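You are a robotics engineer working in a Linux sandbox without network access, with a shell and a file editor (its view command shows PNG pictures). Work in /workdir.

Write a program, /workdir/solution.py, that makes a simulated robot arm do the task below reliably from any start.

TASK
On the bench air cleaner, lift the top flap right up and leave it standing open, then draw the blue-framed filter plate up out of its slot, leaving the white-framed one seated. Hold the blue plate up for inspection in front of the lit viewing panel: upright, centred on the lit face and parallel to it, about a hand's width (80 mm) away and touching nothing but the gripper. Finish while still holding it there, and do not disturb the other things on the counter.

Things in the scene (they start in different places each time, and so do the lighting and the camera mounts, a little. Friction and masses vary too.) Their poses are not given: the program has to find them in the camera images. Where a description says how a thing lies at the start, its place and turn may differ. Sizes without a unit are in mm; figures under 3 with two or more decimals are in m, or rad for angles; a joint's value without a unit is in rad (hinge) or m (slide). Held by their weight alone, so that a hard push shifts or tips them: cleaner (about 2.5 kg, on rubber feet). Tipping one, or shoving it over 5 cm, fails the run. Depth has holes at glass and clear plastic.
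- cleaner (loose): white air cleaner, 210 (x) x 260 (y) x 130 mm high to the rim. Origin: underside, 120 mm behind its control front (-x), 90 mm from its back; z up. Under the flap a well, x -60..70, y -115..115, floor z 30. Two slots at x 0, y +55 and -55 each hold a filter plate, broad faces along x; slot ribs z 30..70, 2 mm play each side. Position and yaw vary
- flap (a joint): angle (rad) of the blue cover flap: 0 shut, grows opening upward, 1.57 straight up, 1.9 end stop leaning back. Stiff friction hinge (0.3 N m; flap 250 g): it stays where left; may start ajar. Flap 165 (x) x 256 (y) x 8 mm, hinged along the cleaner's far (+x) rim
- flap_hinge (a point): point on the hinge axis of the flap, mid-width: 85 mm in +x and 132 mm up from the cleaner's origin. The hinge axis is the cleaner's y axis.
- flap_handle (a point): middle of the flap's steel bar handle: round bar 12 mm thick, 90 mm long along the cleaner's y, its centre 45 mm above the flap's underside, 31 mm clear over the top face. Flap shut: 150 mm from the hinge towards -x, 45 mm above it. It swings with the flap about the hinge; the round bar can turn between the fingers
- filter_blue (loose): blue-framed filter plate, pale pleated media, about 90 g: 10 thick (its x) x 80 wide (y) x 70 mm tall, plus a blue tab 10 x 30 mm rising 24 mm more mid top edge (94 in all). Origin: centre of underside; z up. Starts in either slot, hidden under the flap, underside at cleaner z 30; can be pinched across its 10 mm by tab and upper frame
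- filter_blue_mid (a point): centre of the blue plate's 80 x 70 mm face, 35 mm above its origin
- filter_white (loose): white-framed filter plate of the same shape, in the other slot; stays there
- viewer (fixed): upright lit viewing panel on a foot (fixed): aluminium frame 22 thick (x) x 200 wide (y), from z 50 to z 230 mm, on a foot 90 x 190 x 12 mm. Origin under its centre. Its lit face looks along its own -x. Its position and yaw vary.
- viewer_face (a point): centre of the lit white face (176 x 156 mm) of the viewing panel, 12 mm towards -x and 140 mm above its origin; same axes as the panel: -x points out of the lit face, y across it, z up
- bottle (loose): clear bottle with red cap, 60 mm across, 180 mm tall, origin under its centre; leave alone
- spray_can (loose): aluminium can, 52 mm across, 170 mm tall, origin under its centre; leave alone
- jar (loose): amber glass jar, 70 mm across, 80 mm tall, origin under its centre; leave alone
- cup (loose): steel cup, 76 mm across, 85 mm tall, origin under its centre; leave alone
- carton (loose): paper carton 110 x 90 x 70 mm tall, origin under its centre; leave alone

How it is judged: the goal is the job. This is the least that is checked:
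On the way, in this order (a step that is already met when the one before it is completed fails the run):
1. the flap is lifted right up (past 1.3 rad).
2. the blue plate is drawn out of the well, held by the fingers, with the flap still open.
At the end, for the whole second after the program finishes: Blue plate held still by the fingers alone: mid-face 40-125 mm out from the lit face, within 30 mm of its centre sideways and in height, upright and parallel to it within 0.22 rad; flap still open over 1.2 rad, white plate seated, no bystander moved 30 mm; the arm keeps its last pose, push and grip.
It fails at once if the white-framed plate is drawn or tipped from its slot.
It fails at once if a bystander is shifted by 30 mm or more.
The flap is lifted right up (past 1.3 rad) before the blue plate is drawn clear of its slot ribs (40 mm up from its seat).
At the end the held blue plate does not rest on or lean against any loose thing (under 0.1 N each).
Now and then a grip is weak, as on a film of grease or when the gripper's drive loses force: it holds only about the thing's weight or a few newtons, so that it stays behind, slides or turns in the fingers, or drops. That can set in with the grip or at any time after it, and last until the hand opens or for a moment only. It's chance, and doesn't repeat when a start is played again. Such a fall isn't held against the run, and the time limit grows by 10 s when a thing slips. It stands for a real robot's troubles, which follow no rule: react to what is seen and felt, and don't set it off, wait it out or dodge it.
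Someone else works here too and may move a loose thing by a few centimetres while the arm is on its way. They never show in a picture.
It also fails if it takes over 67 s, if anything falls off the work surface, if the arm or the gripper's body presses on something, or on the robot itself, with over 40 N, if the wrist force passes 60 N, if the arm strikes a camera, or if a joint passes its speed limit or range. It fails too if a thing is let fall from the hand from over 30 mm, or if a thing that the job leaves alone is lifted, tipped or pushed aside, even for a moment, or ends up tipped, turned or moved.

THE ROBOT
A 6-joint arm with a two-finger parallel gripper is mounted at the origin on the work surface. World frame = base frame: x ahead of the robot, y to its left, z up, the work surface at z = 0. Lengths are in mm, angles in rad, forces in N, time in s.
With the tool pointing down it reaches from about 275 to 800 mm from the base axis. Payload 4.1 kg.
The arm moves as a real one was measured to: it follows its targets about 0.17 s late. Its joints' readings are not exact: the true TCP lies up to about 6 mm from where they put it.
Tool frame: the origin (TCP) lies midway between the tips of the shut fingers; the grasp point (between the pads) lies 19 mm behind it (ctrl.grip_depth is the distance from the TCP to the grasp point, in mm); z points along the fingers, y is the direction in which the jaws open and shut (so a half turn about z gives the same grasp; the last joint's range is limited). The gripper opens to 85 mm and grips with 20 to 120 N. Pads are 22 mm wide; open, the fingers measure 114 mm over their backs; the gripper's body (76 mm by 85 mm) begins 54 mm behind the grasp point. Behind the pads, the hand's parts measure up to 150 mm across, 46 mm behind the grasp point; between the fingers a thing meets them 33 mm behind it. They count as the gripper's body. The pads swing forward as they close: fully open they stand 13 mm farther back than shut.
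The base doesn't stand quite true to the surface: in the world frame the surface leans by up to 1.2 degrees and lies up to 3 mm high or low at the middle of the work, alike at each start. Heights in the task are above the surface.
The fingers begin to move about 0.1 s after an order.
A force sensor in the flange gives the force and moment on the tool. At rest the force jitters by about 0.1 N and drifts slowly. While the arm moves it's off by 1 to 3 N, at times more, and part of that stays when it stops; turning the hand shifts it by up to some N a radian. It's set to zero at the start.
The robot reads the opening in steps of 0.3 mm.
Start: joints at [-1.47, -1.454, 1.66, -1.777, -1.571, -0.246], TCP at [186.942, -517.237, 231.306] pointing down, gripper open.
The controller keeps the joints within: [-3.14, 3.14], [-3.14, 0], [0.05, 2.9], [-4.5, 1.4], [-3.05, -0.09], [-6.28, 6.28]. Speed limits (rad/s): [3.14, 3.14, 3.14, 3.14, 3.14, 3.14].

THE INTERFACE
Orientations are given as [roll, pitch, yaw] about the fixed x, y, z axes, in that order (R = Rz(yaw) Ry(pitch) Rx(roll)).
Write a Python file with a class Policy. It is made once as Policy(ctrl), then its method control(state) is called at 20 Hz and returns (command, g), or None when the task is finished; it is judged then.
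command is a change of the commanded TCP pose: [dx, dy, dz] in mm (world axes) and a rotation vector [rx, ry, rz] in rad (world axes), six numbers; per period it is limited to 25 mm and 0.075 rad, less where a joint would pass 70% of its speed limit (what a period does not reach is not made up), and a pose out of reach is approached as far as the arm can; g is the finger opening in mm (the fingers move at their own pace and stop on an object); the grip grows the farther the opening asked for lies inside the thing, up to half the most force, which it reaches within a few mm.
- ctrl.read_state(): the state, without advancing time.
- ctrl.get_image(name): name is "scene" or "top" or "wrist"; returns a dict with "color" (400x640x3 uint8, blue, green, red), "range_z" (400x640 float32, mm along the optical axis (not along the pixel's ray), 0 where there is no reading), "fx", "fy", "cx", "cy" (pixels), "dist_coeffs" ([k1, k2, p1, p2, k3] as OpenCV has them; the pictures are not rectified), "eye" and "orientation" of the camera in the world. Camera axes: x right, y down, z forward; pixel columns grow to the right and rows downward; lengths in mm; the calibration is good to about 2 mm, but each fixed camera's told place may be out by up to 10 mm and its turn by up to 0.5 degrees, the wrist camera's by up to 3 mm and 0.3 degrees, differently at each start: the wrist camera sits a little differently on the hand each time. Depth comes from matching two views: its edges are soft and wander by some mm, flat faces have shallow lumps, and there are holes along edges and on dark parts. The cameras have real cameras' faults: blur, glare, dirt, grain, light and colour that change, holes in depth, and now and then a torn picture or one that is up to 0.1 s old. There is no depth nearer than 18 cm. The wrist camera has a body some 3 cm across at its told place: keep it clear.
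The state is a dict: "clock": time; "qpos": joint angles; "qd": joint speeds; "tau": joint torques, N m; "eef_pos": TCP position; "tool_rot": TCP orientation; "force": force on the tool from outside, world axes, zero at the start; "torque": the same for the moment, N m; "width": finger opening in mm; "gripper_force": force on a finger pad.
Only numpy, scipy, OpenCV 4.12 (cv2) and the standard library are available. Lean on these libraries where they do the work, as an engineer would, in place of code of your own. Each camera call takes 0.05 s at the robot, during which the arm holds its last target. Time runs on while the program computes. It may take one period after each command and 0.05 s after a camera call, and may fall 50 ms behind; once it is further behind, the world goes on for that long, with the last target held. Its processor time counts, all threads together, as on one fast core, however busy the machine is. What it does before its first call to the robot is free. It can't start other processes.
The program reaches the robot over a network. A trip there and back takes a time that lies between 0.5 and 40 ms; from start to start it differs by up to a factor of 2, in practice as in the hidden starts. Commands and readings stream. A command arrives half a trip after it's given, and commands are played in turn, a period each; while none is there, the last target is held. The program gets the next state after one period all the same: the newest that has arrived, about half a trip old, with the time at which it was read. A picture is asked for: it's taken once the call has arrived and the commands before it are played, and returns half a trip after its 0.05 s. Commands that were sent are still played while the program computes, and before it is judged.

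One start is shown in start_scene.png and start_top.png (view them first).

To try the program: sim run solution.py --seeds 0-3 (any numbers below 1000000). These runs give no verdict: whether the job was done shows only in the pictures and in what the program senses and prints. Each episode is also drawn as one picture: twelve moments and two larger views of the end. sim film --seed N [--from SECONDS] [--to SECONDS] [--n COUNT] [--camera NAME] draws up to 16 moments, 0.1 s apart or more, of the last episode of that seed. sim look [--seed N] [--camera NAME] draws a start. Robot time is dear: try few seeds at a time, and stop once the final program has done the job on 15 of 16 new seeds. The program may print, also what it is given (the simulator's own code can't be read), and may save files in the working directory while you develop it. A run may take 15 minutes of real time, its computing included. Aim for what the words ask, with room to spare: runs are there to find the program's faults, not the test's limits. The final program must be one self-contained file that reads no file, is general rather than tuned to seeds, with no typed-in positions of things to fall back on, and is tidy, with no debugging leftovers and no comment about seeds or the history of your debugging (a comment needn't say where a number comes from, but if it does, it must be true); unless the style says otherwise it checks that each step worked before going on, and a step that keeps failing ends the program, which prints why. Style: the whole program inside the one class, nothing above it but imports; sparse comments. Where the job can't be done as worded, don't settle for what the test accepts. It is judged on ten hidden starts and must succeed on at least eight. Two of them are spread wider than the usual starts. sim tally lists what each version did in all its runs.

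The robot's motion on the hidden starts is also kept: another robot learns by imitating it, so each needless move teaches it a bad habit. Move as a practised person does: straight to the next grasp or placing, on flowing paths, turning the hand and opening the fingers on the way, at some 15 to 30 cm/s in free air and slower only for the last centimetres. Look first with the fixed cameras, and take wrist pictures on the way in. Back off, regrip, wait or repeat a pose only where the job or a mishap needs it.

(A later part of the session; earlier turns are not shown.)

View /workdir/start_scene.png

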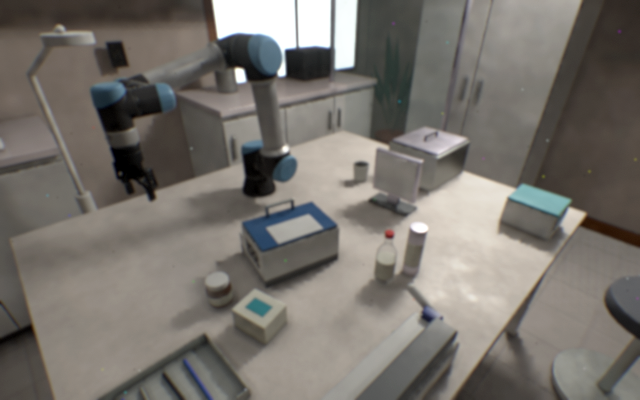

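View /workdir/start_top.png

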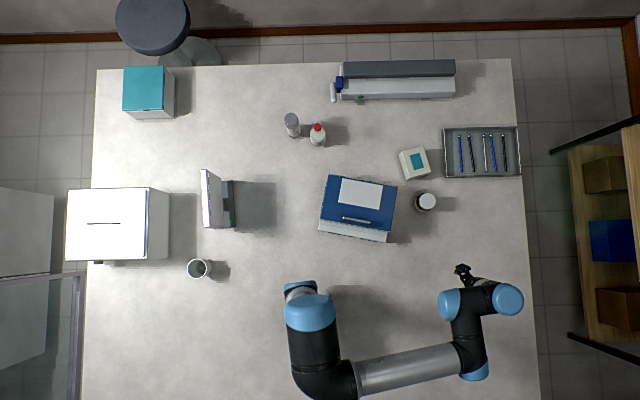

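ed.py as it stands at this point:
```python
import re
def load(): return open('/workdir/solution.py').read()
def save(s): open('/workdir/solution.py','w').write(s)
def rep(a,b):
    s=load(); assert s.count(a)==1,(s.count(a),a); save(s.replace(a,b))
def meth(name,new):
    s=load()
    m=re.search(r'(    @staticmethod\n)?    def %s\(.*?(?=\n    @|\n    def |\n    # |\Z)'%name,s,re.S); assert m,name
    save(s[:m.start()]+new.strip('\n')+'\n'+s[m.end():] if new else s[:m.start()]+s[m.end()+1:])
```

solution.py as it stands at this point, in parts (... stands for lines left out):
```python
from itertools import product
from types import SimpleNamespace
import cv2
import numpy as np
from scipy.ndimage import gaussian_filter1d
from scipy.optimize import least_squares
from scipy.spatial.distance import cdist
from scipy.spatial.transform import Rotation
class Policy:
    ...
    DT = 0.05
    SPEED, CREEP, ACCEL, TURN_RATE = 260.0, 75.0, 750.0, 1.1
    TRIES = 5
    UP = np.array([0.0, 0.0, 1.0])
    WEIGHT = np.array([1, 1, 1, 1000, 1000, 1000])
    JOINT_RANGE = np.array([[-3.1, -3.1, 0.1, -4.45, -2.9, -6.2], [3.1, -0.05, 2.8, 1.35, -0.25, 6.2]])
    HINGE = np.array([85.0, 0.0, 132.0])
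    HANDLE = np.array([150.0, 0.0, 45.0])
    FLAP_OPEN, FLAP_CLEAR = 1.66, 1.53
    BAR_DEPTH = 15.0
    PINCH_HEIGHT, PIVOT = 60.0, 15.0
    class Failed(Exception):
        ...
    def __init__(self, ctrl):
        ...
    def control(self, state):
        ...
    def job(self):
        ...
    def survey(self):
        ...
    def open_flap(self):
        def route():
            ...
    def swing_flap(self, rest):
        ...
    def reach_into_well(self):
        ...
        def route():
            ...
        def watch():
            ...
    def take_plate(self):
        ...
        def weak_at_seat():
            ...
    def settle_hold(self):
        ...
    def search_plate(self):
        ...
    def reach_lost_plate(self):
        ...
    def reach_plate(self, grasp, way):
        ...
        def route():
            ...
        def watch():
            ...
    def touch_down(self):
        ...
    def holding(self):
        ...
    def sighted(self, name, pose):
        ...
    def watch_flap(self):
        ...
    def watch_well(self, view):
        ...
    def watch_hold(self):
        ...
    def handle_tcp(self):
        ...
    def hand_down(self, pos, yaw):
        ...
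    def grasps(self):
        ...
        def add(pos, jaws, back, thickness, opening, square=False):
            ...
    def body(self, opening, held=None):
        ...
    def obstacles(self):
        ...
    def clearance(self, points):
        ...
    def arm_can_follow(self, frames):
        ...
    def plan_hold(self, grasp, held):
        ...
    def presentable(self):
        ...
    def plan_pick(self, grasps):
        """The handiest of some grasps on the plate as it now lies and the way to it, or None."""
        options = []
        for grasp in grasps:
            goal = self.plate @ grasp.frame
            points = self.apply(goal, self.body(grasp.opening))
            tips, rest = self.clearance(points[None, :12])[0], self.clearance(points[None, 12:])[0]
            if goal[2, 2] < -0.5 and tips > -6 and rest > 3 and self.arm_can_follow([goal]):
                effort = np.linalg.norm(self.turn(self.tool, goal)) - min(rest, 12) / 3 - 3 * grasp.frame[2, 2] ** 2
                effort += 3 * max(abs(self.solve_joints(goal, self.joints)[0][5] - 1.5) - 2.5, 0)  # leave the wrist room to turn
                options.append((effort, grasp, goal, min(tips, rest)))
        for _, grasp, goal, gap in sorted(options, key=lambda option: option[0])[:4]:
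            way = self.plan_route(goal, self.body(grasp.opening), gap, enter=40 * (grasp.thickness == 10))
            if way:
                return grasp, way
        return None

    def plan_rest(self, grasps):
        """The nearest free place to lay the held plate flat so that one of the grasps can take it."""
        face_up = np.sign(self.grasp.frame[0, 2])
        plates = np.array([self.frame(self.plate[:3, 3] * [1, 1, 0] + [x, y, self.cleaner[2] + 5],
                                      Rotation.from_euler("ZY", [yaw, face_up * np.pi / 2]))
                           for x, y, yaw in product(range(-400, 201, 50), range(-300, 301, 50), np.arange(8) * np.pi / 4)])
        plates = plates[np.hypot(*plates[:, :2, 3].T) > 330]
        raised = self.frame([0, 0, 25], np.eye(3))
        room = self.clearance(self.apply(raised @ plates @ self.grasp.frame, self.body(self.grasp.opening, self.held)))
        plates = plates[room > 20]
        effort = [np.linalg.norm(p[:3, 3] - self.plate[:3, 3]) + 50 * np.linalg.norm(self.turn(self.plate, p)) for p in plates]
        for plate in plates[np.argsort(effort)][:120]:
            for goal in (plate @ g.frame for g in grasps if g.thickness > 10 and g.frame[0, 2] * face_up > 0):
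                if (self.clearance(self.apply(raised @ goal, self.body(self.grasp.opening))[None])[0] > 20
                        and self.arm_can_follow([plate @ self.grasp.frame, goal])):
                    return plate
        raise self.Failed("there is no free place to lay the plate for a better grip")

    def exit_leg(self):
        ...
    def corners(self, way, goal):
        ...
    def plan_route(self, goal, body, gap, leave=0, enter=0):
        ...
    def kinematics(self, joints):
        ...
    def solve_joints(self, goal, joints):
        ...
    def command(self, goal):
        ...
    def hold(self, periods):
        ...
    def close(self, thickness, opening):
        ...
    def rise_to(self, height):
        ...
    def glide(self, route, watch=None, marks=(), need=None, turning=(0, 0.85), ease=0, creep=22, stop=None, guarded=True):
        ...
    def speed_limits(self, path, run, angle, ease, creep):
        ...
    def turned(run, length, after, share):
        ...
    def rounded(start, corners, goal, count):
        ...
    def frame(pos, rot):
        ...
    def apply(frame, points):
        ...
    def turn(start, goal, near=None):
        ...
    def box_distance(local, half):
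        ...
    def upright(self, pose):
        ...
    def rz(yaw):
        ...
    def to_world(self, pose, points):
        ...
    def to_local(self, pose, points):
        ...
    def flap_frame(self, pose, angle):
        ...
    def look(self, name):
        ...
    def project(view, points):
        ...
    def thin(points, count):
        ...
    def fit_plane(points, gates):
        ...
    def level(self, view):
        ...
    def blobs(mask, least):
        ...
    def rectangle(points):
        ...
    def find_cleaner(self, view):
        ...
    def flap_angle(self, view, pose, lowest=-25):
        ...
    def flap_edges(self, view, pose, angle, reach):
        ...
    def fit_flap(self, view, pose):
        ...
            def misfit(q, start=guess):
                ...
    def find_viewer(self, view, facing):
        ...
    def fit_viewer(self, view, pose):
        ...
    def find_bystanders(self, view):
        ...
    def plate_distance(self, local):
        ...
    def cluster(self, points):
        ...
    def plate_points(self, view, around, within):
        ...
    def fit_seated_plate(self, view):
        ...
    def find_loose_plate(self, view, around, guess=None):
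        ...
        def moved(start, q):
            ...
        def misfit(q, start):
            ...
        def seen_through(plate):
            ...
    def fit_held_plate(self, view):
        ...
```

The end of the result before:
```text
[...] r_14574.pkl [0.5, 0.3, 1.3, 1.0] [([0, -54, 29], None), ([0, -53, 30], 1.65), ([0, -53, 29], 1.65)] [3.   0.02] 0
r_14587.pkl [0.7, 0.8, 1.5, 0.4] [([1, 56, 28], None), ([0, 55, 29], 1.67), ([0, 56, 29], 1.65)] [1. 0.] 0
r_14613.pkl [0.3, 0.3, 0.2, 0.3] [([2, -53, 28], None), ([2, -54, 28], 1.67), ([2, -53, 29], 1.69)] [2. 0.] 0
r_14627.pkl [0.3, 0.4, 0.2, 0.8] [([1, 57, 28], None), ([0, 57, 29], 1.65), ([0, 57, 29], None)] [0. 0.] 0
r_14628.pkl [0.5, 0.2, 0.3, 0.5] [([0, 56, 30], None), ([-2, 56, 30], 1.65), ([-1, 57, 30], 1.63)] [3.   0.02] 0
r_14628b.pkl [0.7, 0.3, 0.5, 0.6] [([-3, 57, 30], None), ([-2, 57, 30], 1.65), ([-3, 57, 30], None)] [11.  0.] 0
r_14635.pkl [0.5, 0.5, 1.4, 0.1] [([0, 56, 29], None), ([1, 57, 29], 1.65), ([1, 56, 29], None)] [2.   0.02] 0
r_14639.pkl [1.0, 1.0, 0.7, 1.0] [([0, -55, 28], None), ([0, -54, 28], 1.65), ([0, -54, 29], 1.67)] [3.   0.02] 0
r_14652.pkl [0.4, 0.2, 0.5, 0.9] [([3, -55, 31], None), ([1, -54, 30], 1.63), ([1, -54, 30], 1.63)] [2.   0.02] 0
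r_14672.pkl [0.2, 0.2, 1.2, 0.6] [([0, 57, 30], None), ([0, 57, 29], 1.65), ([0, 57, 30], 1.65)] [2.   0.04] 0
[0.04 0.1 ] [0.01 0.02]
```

```bash
cd /workdir; python3 - <<'E'
from ed import *
rep('''                effort += 3 * max(abs(self.solve_joints(goal, self.joints)[0][5] - 1.5) - 2.5, 0)  # leave the wrist room to turn
''','''                last_joint = self.solve_joints(goal, self.joints)[0][5]
                effort += 3 * max(abs(last_joint - 1.5) - 2.5, 0)  # leave it room to turn to the viewer
''')
rep('''        effort = [np.linalg.norm(p[:3, 3] - self.plate[:3, 3]) + 50 * np.linalg.norm(self.turn(self.plate, p)) for p in plates]''','''        effort = [np.linalg.norm((p - self.plate)[:3, 3]) + 50 * np.linalg.norm(self.turn(self.plate, p)) for p in plates]''')
E
sim run solution.py --seeds 100-107 | tee run1.txt | grep -v drawn;  sim run solution.py --seeds 108-115 | tee run2.txt | grep -v drawn
```

```text
seed 100: ran (12.75 s, 0.27 s of it while the program computed)
  peaks (forces smoothed over 0.04 s; joint_speed as a share of its limit): {'wrist_N': 19.46, 'joint_speed': 0.5}
  printed:
    The blue plate is held 80 mm before the lit face, +0 mm across and -0 mm up from its centre
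seed 101: ran (12.27 s, 0.24 s of it while the program computed)
  peaks (forces smoothed over 0.04 s; joint_speed as a share of its limit): {'wrist_N': 20.9, 'joint_speed': 0.48}
  printed:
    The blue plate is held 80 mm before the lit face, +0 mm across and +0 mm up from its centre
seed 102: ran (12.87 s, 0.25 s of it while the program computed)
  peaks (forces smoothed over 0.04 s; joint_speed as a share of its limit): {'wrist_N': 19.33, 'joint_speed': 0.42}
  printed:
    The blue plate is held 80 mm before the lit face, +0 mm across and -0 mm up from its centre
seed 103: ran (13.17 s, 0.27 s of it while the program computed)
  peaks (forces smoothed over 0.04 s; joint_speed as a share of its limit): {'wrist_N': 20.79, 'joint_speed': 0.5}
  printed:
    The blue plate is held 80 mm before the lit face, -0 mm across and -0 mm up from its centre
seed 104: ran (13.92 s, 0.17 s of it while the program computed)
  peaks (forces smoothed over 0.04 s; joint_speed as a share of its limit): {'wrist_N': 20.57, 'joint_speed': 0.46}
  printed:
    The blue plate is held 80 mm before the lit face, +0 mm across and -0 mm up from its centre
seed 105: ran (13.32 s, 0.25 s of it while the program computed)
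  peaks (forces smoothed over 0.04 s; joint_speed as a share of its limit): {'wrist_N': 17.46, 'joint_speed': 0.49}
  printed:
    The blue plate is held 80 mm before the lit face, -0 mm across and -0 mm up from its centre
seed 106: ran (13.07 s, 0.17 s of it while the program computed)
  peaks (forces smoothed over 0.04 s; joint_speed as a share of its limit): {'wrist_N': 19.03, 'joint_speed': 0.51}
  printed:
    The blue plate is held 80 mm before the lit face, -0 mm across and -0 mm up from its centre
seed 107: ran (12.69 s, 0.2 s of it while the program computed)
  peaks (forces smoothed over 0.04 s; joint_speed as a share of its limit): {'wrist_N': 17.22, 'joint_speed': 0.45}
  printed:
    The blue plate is held 80 mm before the lit face, +0 mm across and -0 mm up from its centre
8 run
seed 108: ran (12.67 s, 0.18 s of it while the program computed)
  peaks (forces smoothed over 0.04 s; joint_speed as a share of its limit): {'wrist_N': 18.95, 'joint_speed': 0.45}
  printed:
    The blue plate is held 80 mm before the lit face, +0 mm across and -0 mm up from its centre
seed 109: ran (12.79 s, 0.29 s of it while the program computed)
  peaks (forces smoothed over 0.04 s; joint_speed as a share of its limit): {'wrist_N': 18.37, 'joint_speed': 0.49}
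  printed:
    The blue plate is held 80 mm before the lit face, +0 mm across and -0 mm up from its centre
seed 110: ran (13.21 s, 0.23 s of it while the program computed)
  peaks (forces smoothed over 0.04 s; joint_speed as a share of its limit): {'wrist_N': 19.14, 'joint_speed': 0.53}
  printed:
    The blue plate is held 80 mm before the lit face, +0 mm across and -0 mm up from its centre
seed 111: ran (12.57 s, 0.26 s of it while the program computed)
  peaks (forces smoothed over 0.04 s; joint_speed as a share of its limit): {'wrist_N': 19.43, 'joint_speed': 0.45}
  printed:
    The blue plate is held 80 mm before the lit face, +0 mm across and -0 mm up from its centre
seed 112: ran (13.12 s, 0.28 s of it while the program computed)
  peaks (forces smoothed over 0.04 s; joint_speed as a share of its limit): {'wrist_N': 17.25, 'joint_speed': 0.45}
  printed:
    The blue plate is held 80 mm before the lit face, -0 mm across and -0 mm up from its centre
seed 113: ran (12.89 s, 0.24 s of it while the program computed)
  peaks (forces smoothed over 0.04 s; joint_speed as a share of its limit): {'wrist_N': 17.75, 'joint_speed': 0.48}
  printed:
    The blue plate is held 81 mm before the lit face, +0 mm across and +0 mm up from its centre
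seed 114: ran (12.97 s, 0.26 s of it while the program computed)
  peaks (forces smoothed over 0.04 s; joint_speed as a share of its limit): {'wrist_N': 18.48, 'joint_speed': 0.5}
  printed:
    The blue plate is held 80 mm before the lit face, +0 mm across and -0 mm up from its centre
seed 115: ran (12.61 s, 0.24 s of it while the program computed)
  peaks (forces smoothed over 0.04 s; joint_speed as a share of its limit): {'wrist_N': 19.8, 'joint_speed': 0.51}
  printed:
    The blue plate is held 82 mm before the lit face, +1 mm across and -0 mm up from its centre
8 run
```

```bash
cd /workdir; cat run1.txt run2.txt | cut -c1-200 | head -90; ls -t pics | head -20; sim tally | tail -30; md5sum solution.py
```

```text
seed 100: ran (12.75 s, 0.27 s of it while the program computed)
  peaks (forces smoothed over 0.04 s; joint_speed as a share of its limit): {'wrist_N': 19.46, 'joint_speed': 0.5}
  printed:
    The blue plate is held 80 mm before the lit face, +0 mm across and -0 mm up from its centre
seed 101: ran (12.27 s, 0.24 s of it while the program computed)
  peaks (forces smoothed over 0.04 s; joint_speed as a share of its limit): {'wrist_N': 20.9, 'joint_speed': 0.48}
  printed:
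    The blue plate is held 80 mm before the lit face, +0 mm across and +0 mm up from its centre
seed 102: ran (12.87 s, 0.25 s of it while the program computed)
  peaks (forces smoothed over 0.04 s; joint_speed as a share of its limit): {'wrist_N': 19.33, 'joint_speed': 0.42}
  printed:
    The blue plate is held 80 mm before the lit face, +0 mm across and -0 mm up from its centre
seed 103: ran (13.17 s, 0.27 s of it while the program computed)
  peaks (forces smoothed over 0.04 s; joint_speed as a share of its limit): {'wrist_N': 20.79, 'joint_speed': 0.5}
  printed:
    The blue plate is held 80 mm before the lit face, -0 mm across and -0 mm up from its centre
seed 104: ran (13.92 s, 0.17 s of it while the program computed)
  peaks (forces smoothed over 0.04 s; joint_speed as a share of its limit): {'wrist_N': 20.57, 'joint_speed': 0.46}
  printed:
    The blue plate is held 80 mm before the lit face, +0 mm across and -0 mm up from its centre
seed 105: ran (13.32 s, 0.25 s of it while the program computed)
  peaks (forces smoothed over 0.04 s; joint_speed as a share of its limit): {'wrist_N': 17.46, 'joint_speed': 0.49}
  printed:
    The blue plate is held 80 mm before the lit face, -0 mm across and -0 mm up from its centre
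seed 106: ran (13.07 s, 0.17 s of it while the program computed)
  peaks (forces smoothed over 0.04 s; joint_speed as a share of its limit): {'wrist_N': 19.03, 'joint_speed': 0.51}
  printed:
    The blue plate is held 80 mm before the lit face, -0 mm across and -0 mm up from its centre
seed 107: ran (12.69 s, 0.2 s of it while the program computed)
  peaks (forces smoothed over 0.04 s; joint_speed as a share of its limit): {'wrist_N': 17.22, 'joint_speed': 0.45}
  printed:
    The blue plate is held 80 mm before the lit face, +0 mm across and -0 mm up from its centre
seed 100 drawn, picture: /workdir/pics/film_63_100.png
seed 101 drawn, picture: /workdir/pics/film_63_101.png
seed 102 drawn, picture: /workdir/pics/film_63_102.png
seed 103 drawn, picture: /workdir/pics/film_63_103.png
seed 104 drawn, picture: /workdir/pics/film_63_104.png
seed 105 drawn, picture: /workdir/pics/film_63_105.png
seed 106 drawn, picture: /workdir/pics/film_63_106.png
seed 107 drawn, picture: /workdir/pics/film_63_107.png
8 run
seed 108: ran (12.67 s, 0.18 s of it while the program computed)
  peaks (forces smoothed over 0.04 s; joint_speed as a share of its limit): {'wrist_N': 18.95, 'joint_speed': 0.45}
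  printed:
    The blue plate is held 80 mm before the lit face, +0 mm across and -0 mm up from its centre
seed 109: ran (12.79 s, 0.29 s of it while the program computed)
  peaks (forces smoothed over 0.04 s; joint_speed as a share of its limit): {'wrist_N': 18.37, 'joint_speed': 0.49}
  printed:
    The blue plate is held 80 mm before the lit face, +0 mm across and -0 mm up from its centre
seed 110: ran (13.21 s, 0.23 s of it while the program computed)
  peaks (forces smoothed over 0.04 s; joint_speed as a share of its limit): {'wrist_N': 19.14, 'joint_speed': 0.53}
  printed:
    The blue plate is held 80 mm before the lit face, +0 mm across and -0 mm up from its centre
seed 111: ran (12.57 s, 0.26 s of it while the program computed)
  peaks (forces smoothed over 0.04 s; joint_speed as a share of its limit): {'wrist_N': 19.43, 'joint_speed': 0.45}
  printed:
    The blue plate is held 80 mm before the lit face, +0 mm across and -0 mm up from its centre
seed 112: ran (13.12 s, 0.28 s of it while the program computed)
  peaks (forces smoothed over 0.04 s; joint_speed as a share of its limit): {'wrist_N': 17.25, 'joint_speed': 0.45}
  printed:
    The blue plate is held 80 mm before the lit face, -0 mm across and -0 mm up from its centre
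seed 113: ran (12.89 s, 0.24 s of it while the program computed)
  peaks (forces smoothed over 0.04 s; joint_speed as a share of its limit): {'wrist_N': 17.75, 'joint_speed': 0.48}
  printed:
    The blue plate is held 81 mm before the lit face, +0 mm across and +0 mm up from its centre
seed 114: ran (12.97 s, 0.26 s of it while the program computed)
  peaks (forces smoothed over 0.04 s; joint_speed as a share of its limit): {'wrist_N': 18.48, 'joint_speed': 0.5}
  printed:
    The blue plate is held 80 mm before the lit face, +0 mm across and -0 mm up from its centre
seed 115: ran (12.61 s, 0.24 s of it while the program computed)
  peaks (forces smoothed over 0.04 s; joint_speed as a share of its limit): {'wrist_N': 19.8, 'joint_speed': 0.51}
  printed:
    The blue plate is held 82 mm before the lit face, +1 mm across and -0 mm up from its centre
seed 108 drawn, picture: /workdir/pics/film_71_108.png
seed 109 drawn, picture: /workdir/pics/film_71_109.png
seed 110 drawn, picture: /workdir/pics/film_71_110.png
seed 111 drawn, picture: /workdir/pics/film_71_111.png
seed 112 drawn, picture: /workdir/pics/film_71_112.png
seed 113 drawn, picture: /workdir/pics/film_71_113.png
seed 114 drawn, picture: /workdir/pics/film_71_114.png
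seed 115 drawn, picture: /workdir/pics/film_71_115.png
8 run
film_71_115.png
film_71_114.png
film_71_113.png
film_71_112.png
film_71_111.png
film_71_110.png
film_71_109.png
film_71_108.png
film_63_107.png
film_63_106.png
film_63_105.png
film_63_104.png
film_63_103.png
film_63_102.png
film_63_101.png
film_63_100.png
b.png
w.png
a.png
film_55_13.png
version 1, cap.py: 8 runs, on seeds 0-7; peak wrist force 0 N, highest fall 0 mm, largest shift of a thing to be left alone 0 mm
version 2, p1.py: 2 runs, on seeds 0-1; peak wrist force 3 N, highest fall 0 mm, largest shift of a thing to be left alone 0 mm
version 3, dev.py: 1 runs, on seeds 1; peak wrist force 19 N, highest fall 0 mm, largest shift of a thing to be left alone 0 mm
version 4, dev.py: 8 runs, on seeds 0,2-8; peak wrist force 21 N, highest fall 0 mm, largest shift of a thing to be left alone 0 mm
version 5, dev.py: 4 runs, on seeds 2-3,7-8; peak wrist force 22 N, highest fall 140 mm, largest shift of a thing to be left alone 0 mm
version 6, dev.py: 16 runs, on seeds 10-25; peak wrist force 21 N, highest fall 13 mm, largest shift of a thing to be left alone 0 mm
version 7, dev.py: 4 runs, on seeds 12,14,21,24; peak wrist force 23 N, highest fall 123 mm, largest shift of a thing to be left alone 0 mm
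version 8, dev.py: 4 runs, on seeds 11,13,18,24; peak wrist force 22 N, highest fall 0 mm, largest shift of a thing to be left alone 0 mm
version 9, dev.py: 6 runs, on seeds 0,3,14,17,20,22; peak wrist force 21 N, highest fall 137 mm, largest shift of a thing to be left alone 0 mm
version 10, dev.py: 2 runs, on seeds 3,13; peak wrist force 21 N, highest fall 152 mm, largest shift of a thing to be left alone 0 mm
version 11, solution.py as it stands: 16 runs, on seeds 100-115; peak wrist force 21 N, highest fall 0 mm, largest shift of a thing to be left alone 0 mm
12894bc9ec3aec6e5c16ffd98b7ce358  solution.py
```

View /workdir/pics/film_63_100.png

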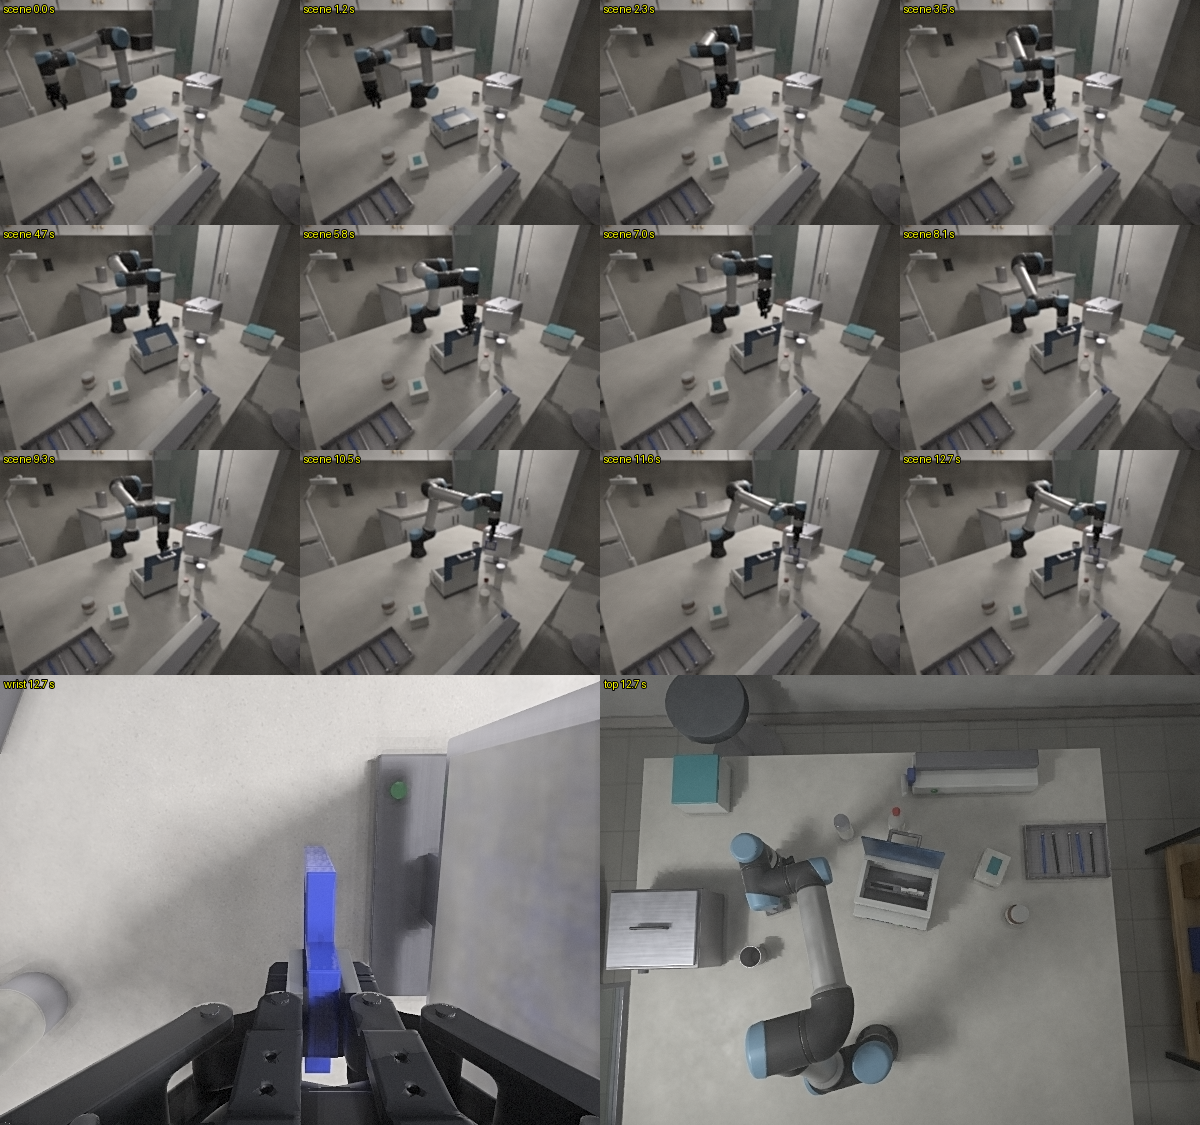

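```bash
cd /workdir; python3 -c "
import cv2,glob,numpy as np
for k,p in enumerate(('63','71')):
    fs=sorted(glob.glob('pics/film_%s_1*.png'%p)); T=[]
    for f in fs:
        im=cv2.imread(f); a=cv2.resize(im[675:],(900,338),interpolation=cv2.INTER_AREA)
        cv2.putText(a,f[-7:-4],(380,30),0,0.9,(0,0,255),2); T.append(a)
    cv2.imwrite('pics/m%d.png'%k,np.vstack([np.hstack(T[i:i+2]) for i in range(0,8,2)]))
"
```

View /workdir/pics/m0.png

View /workdir/pics/m1.png

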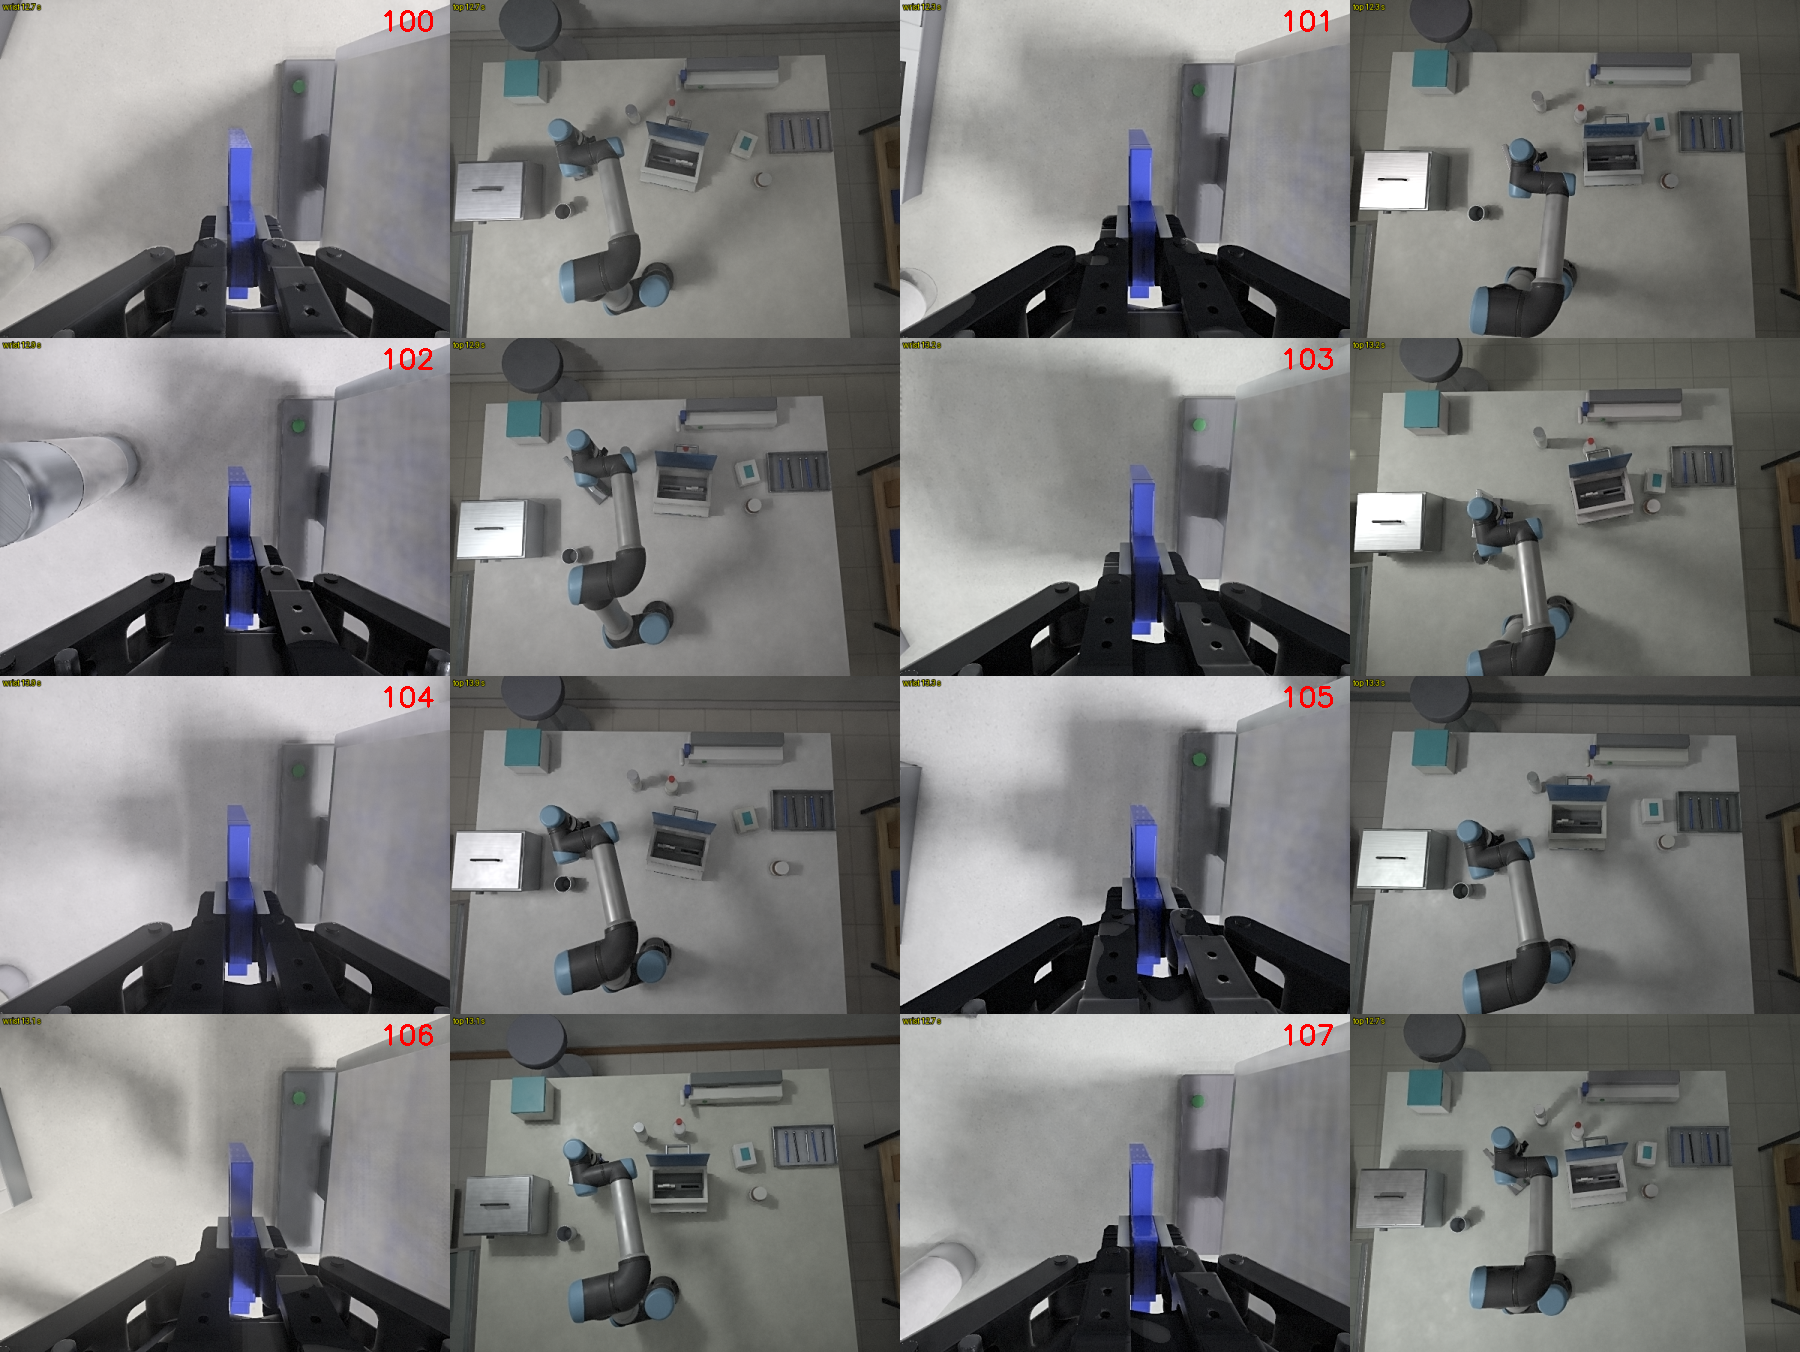

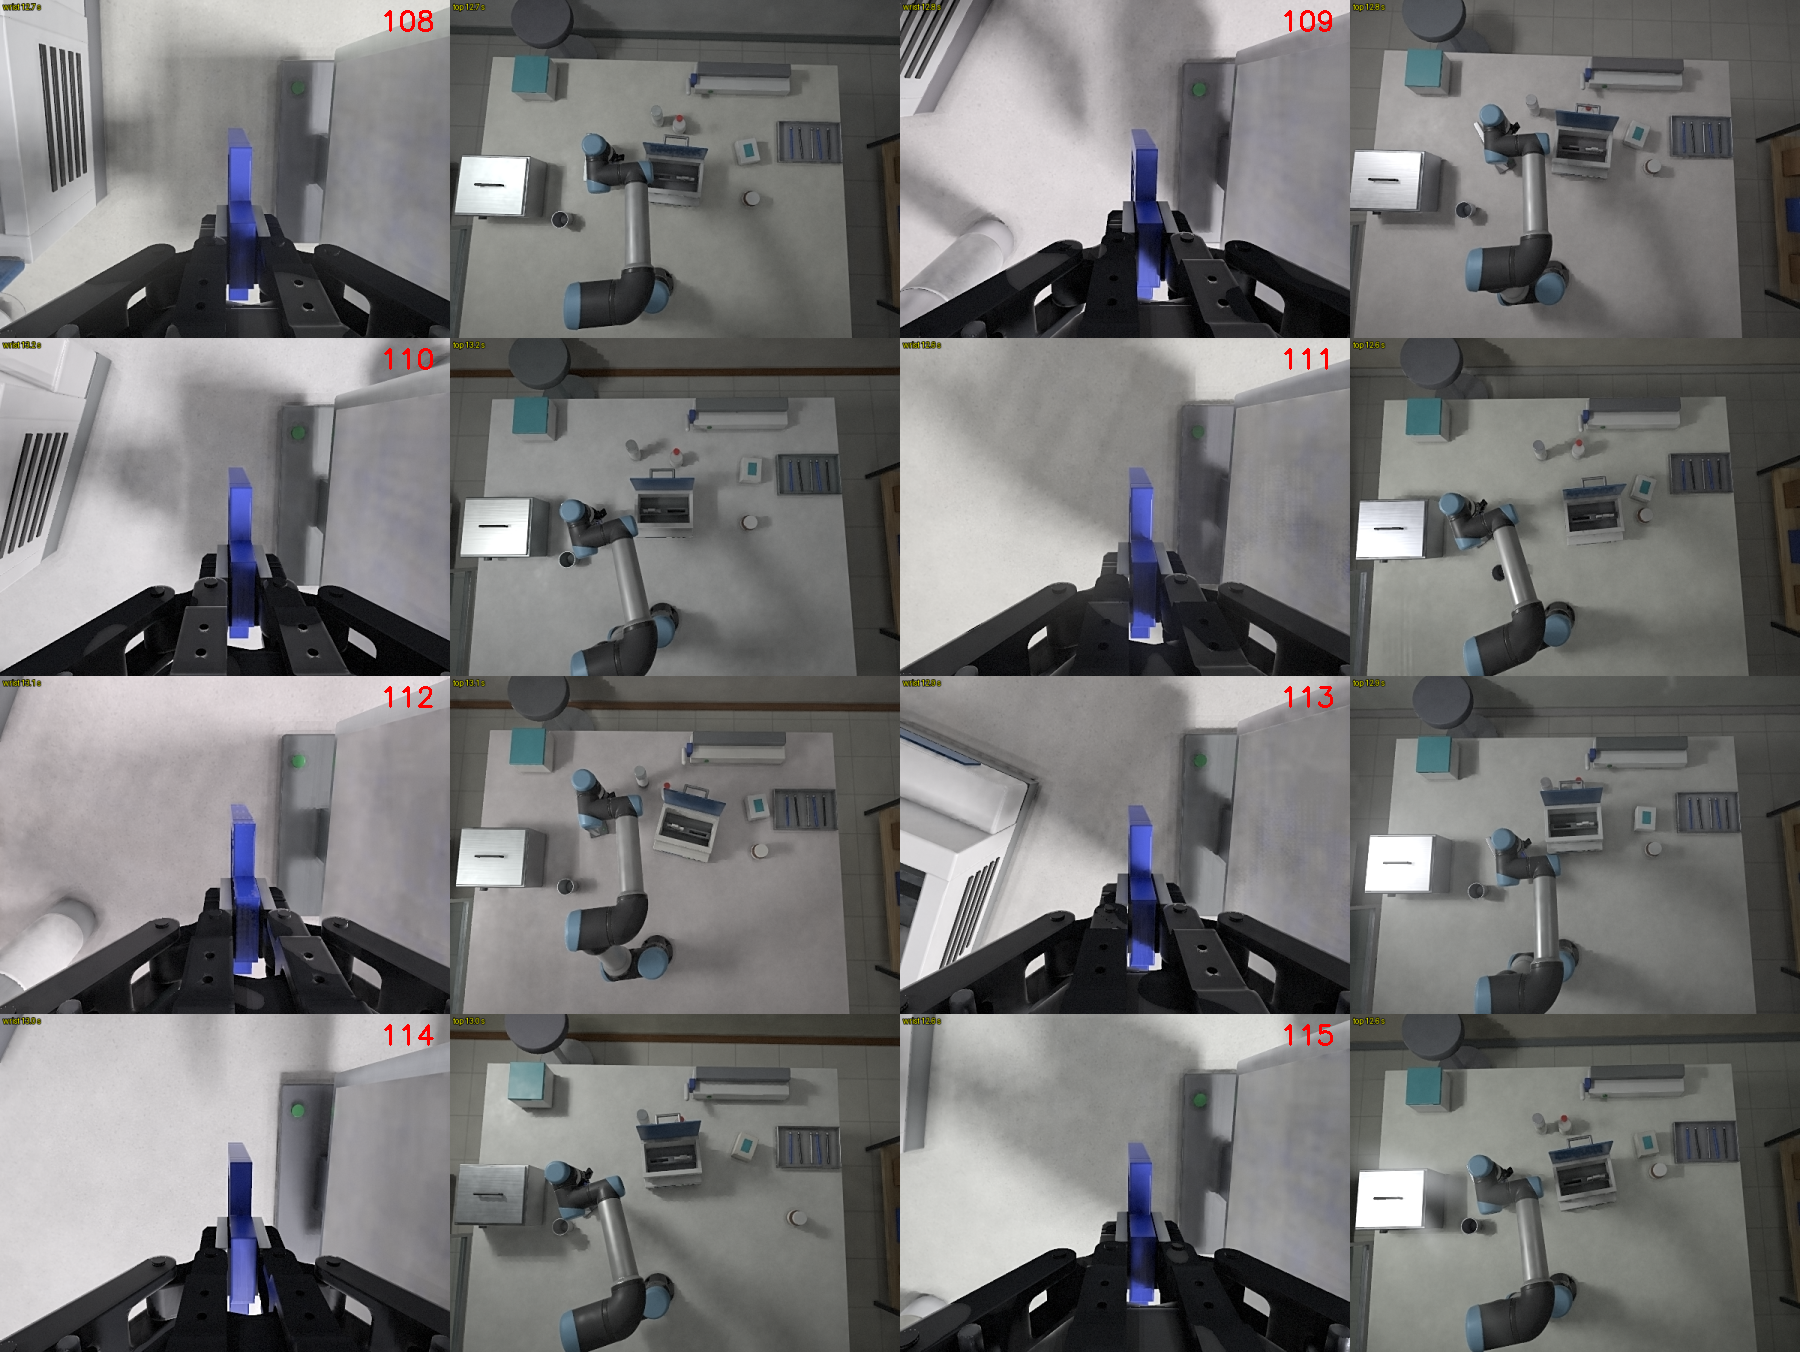

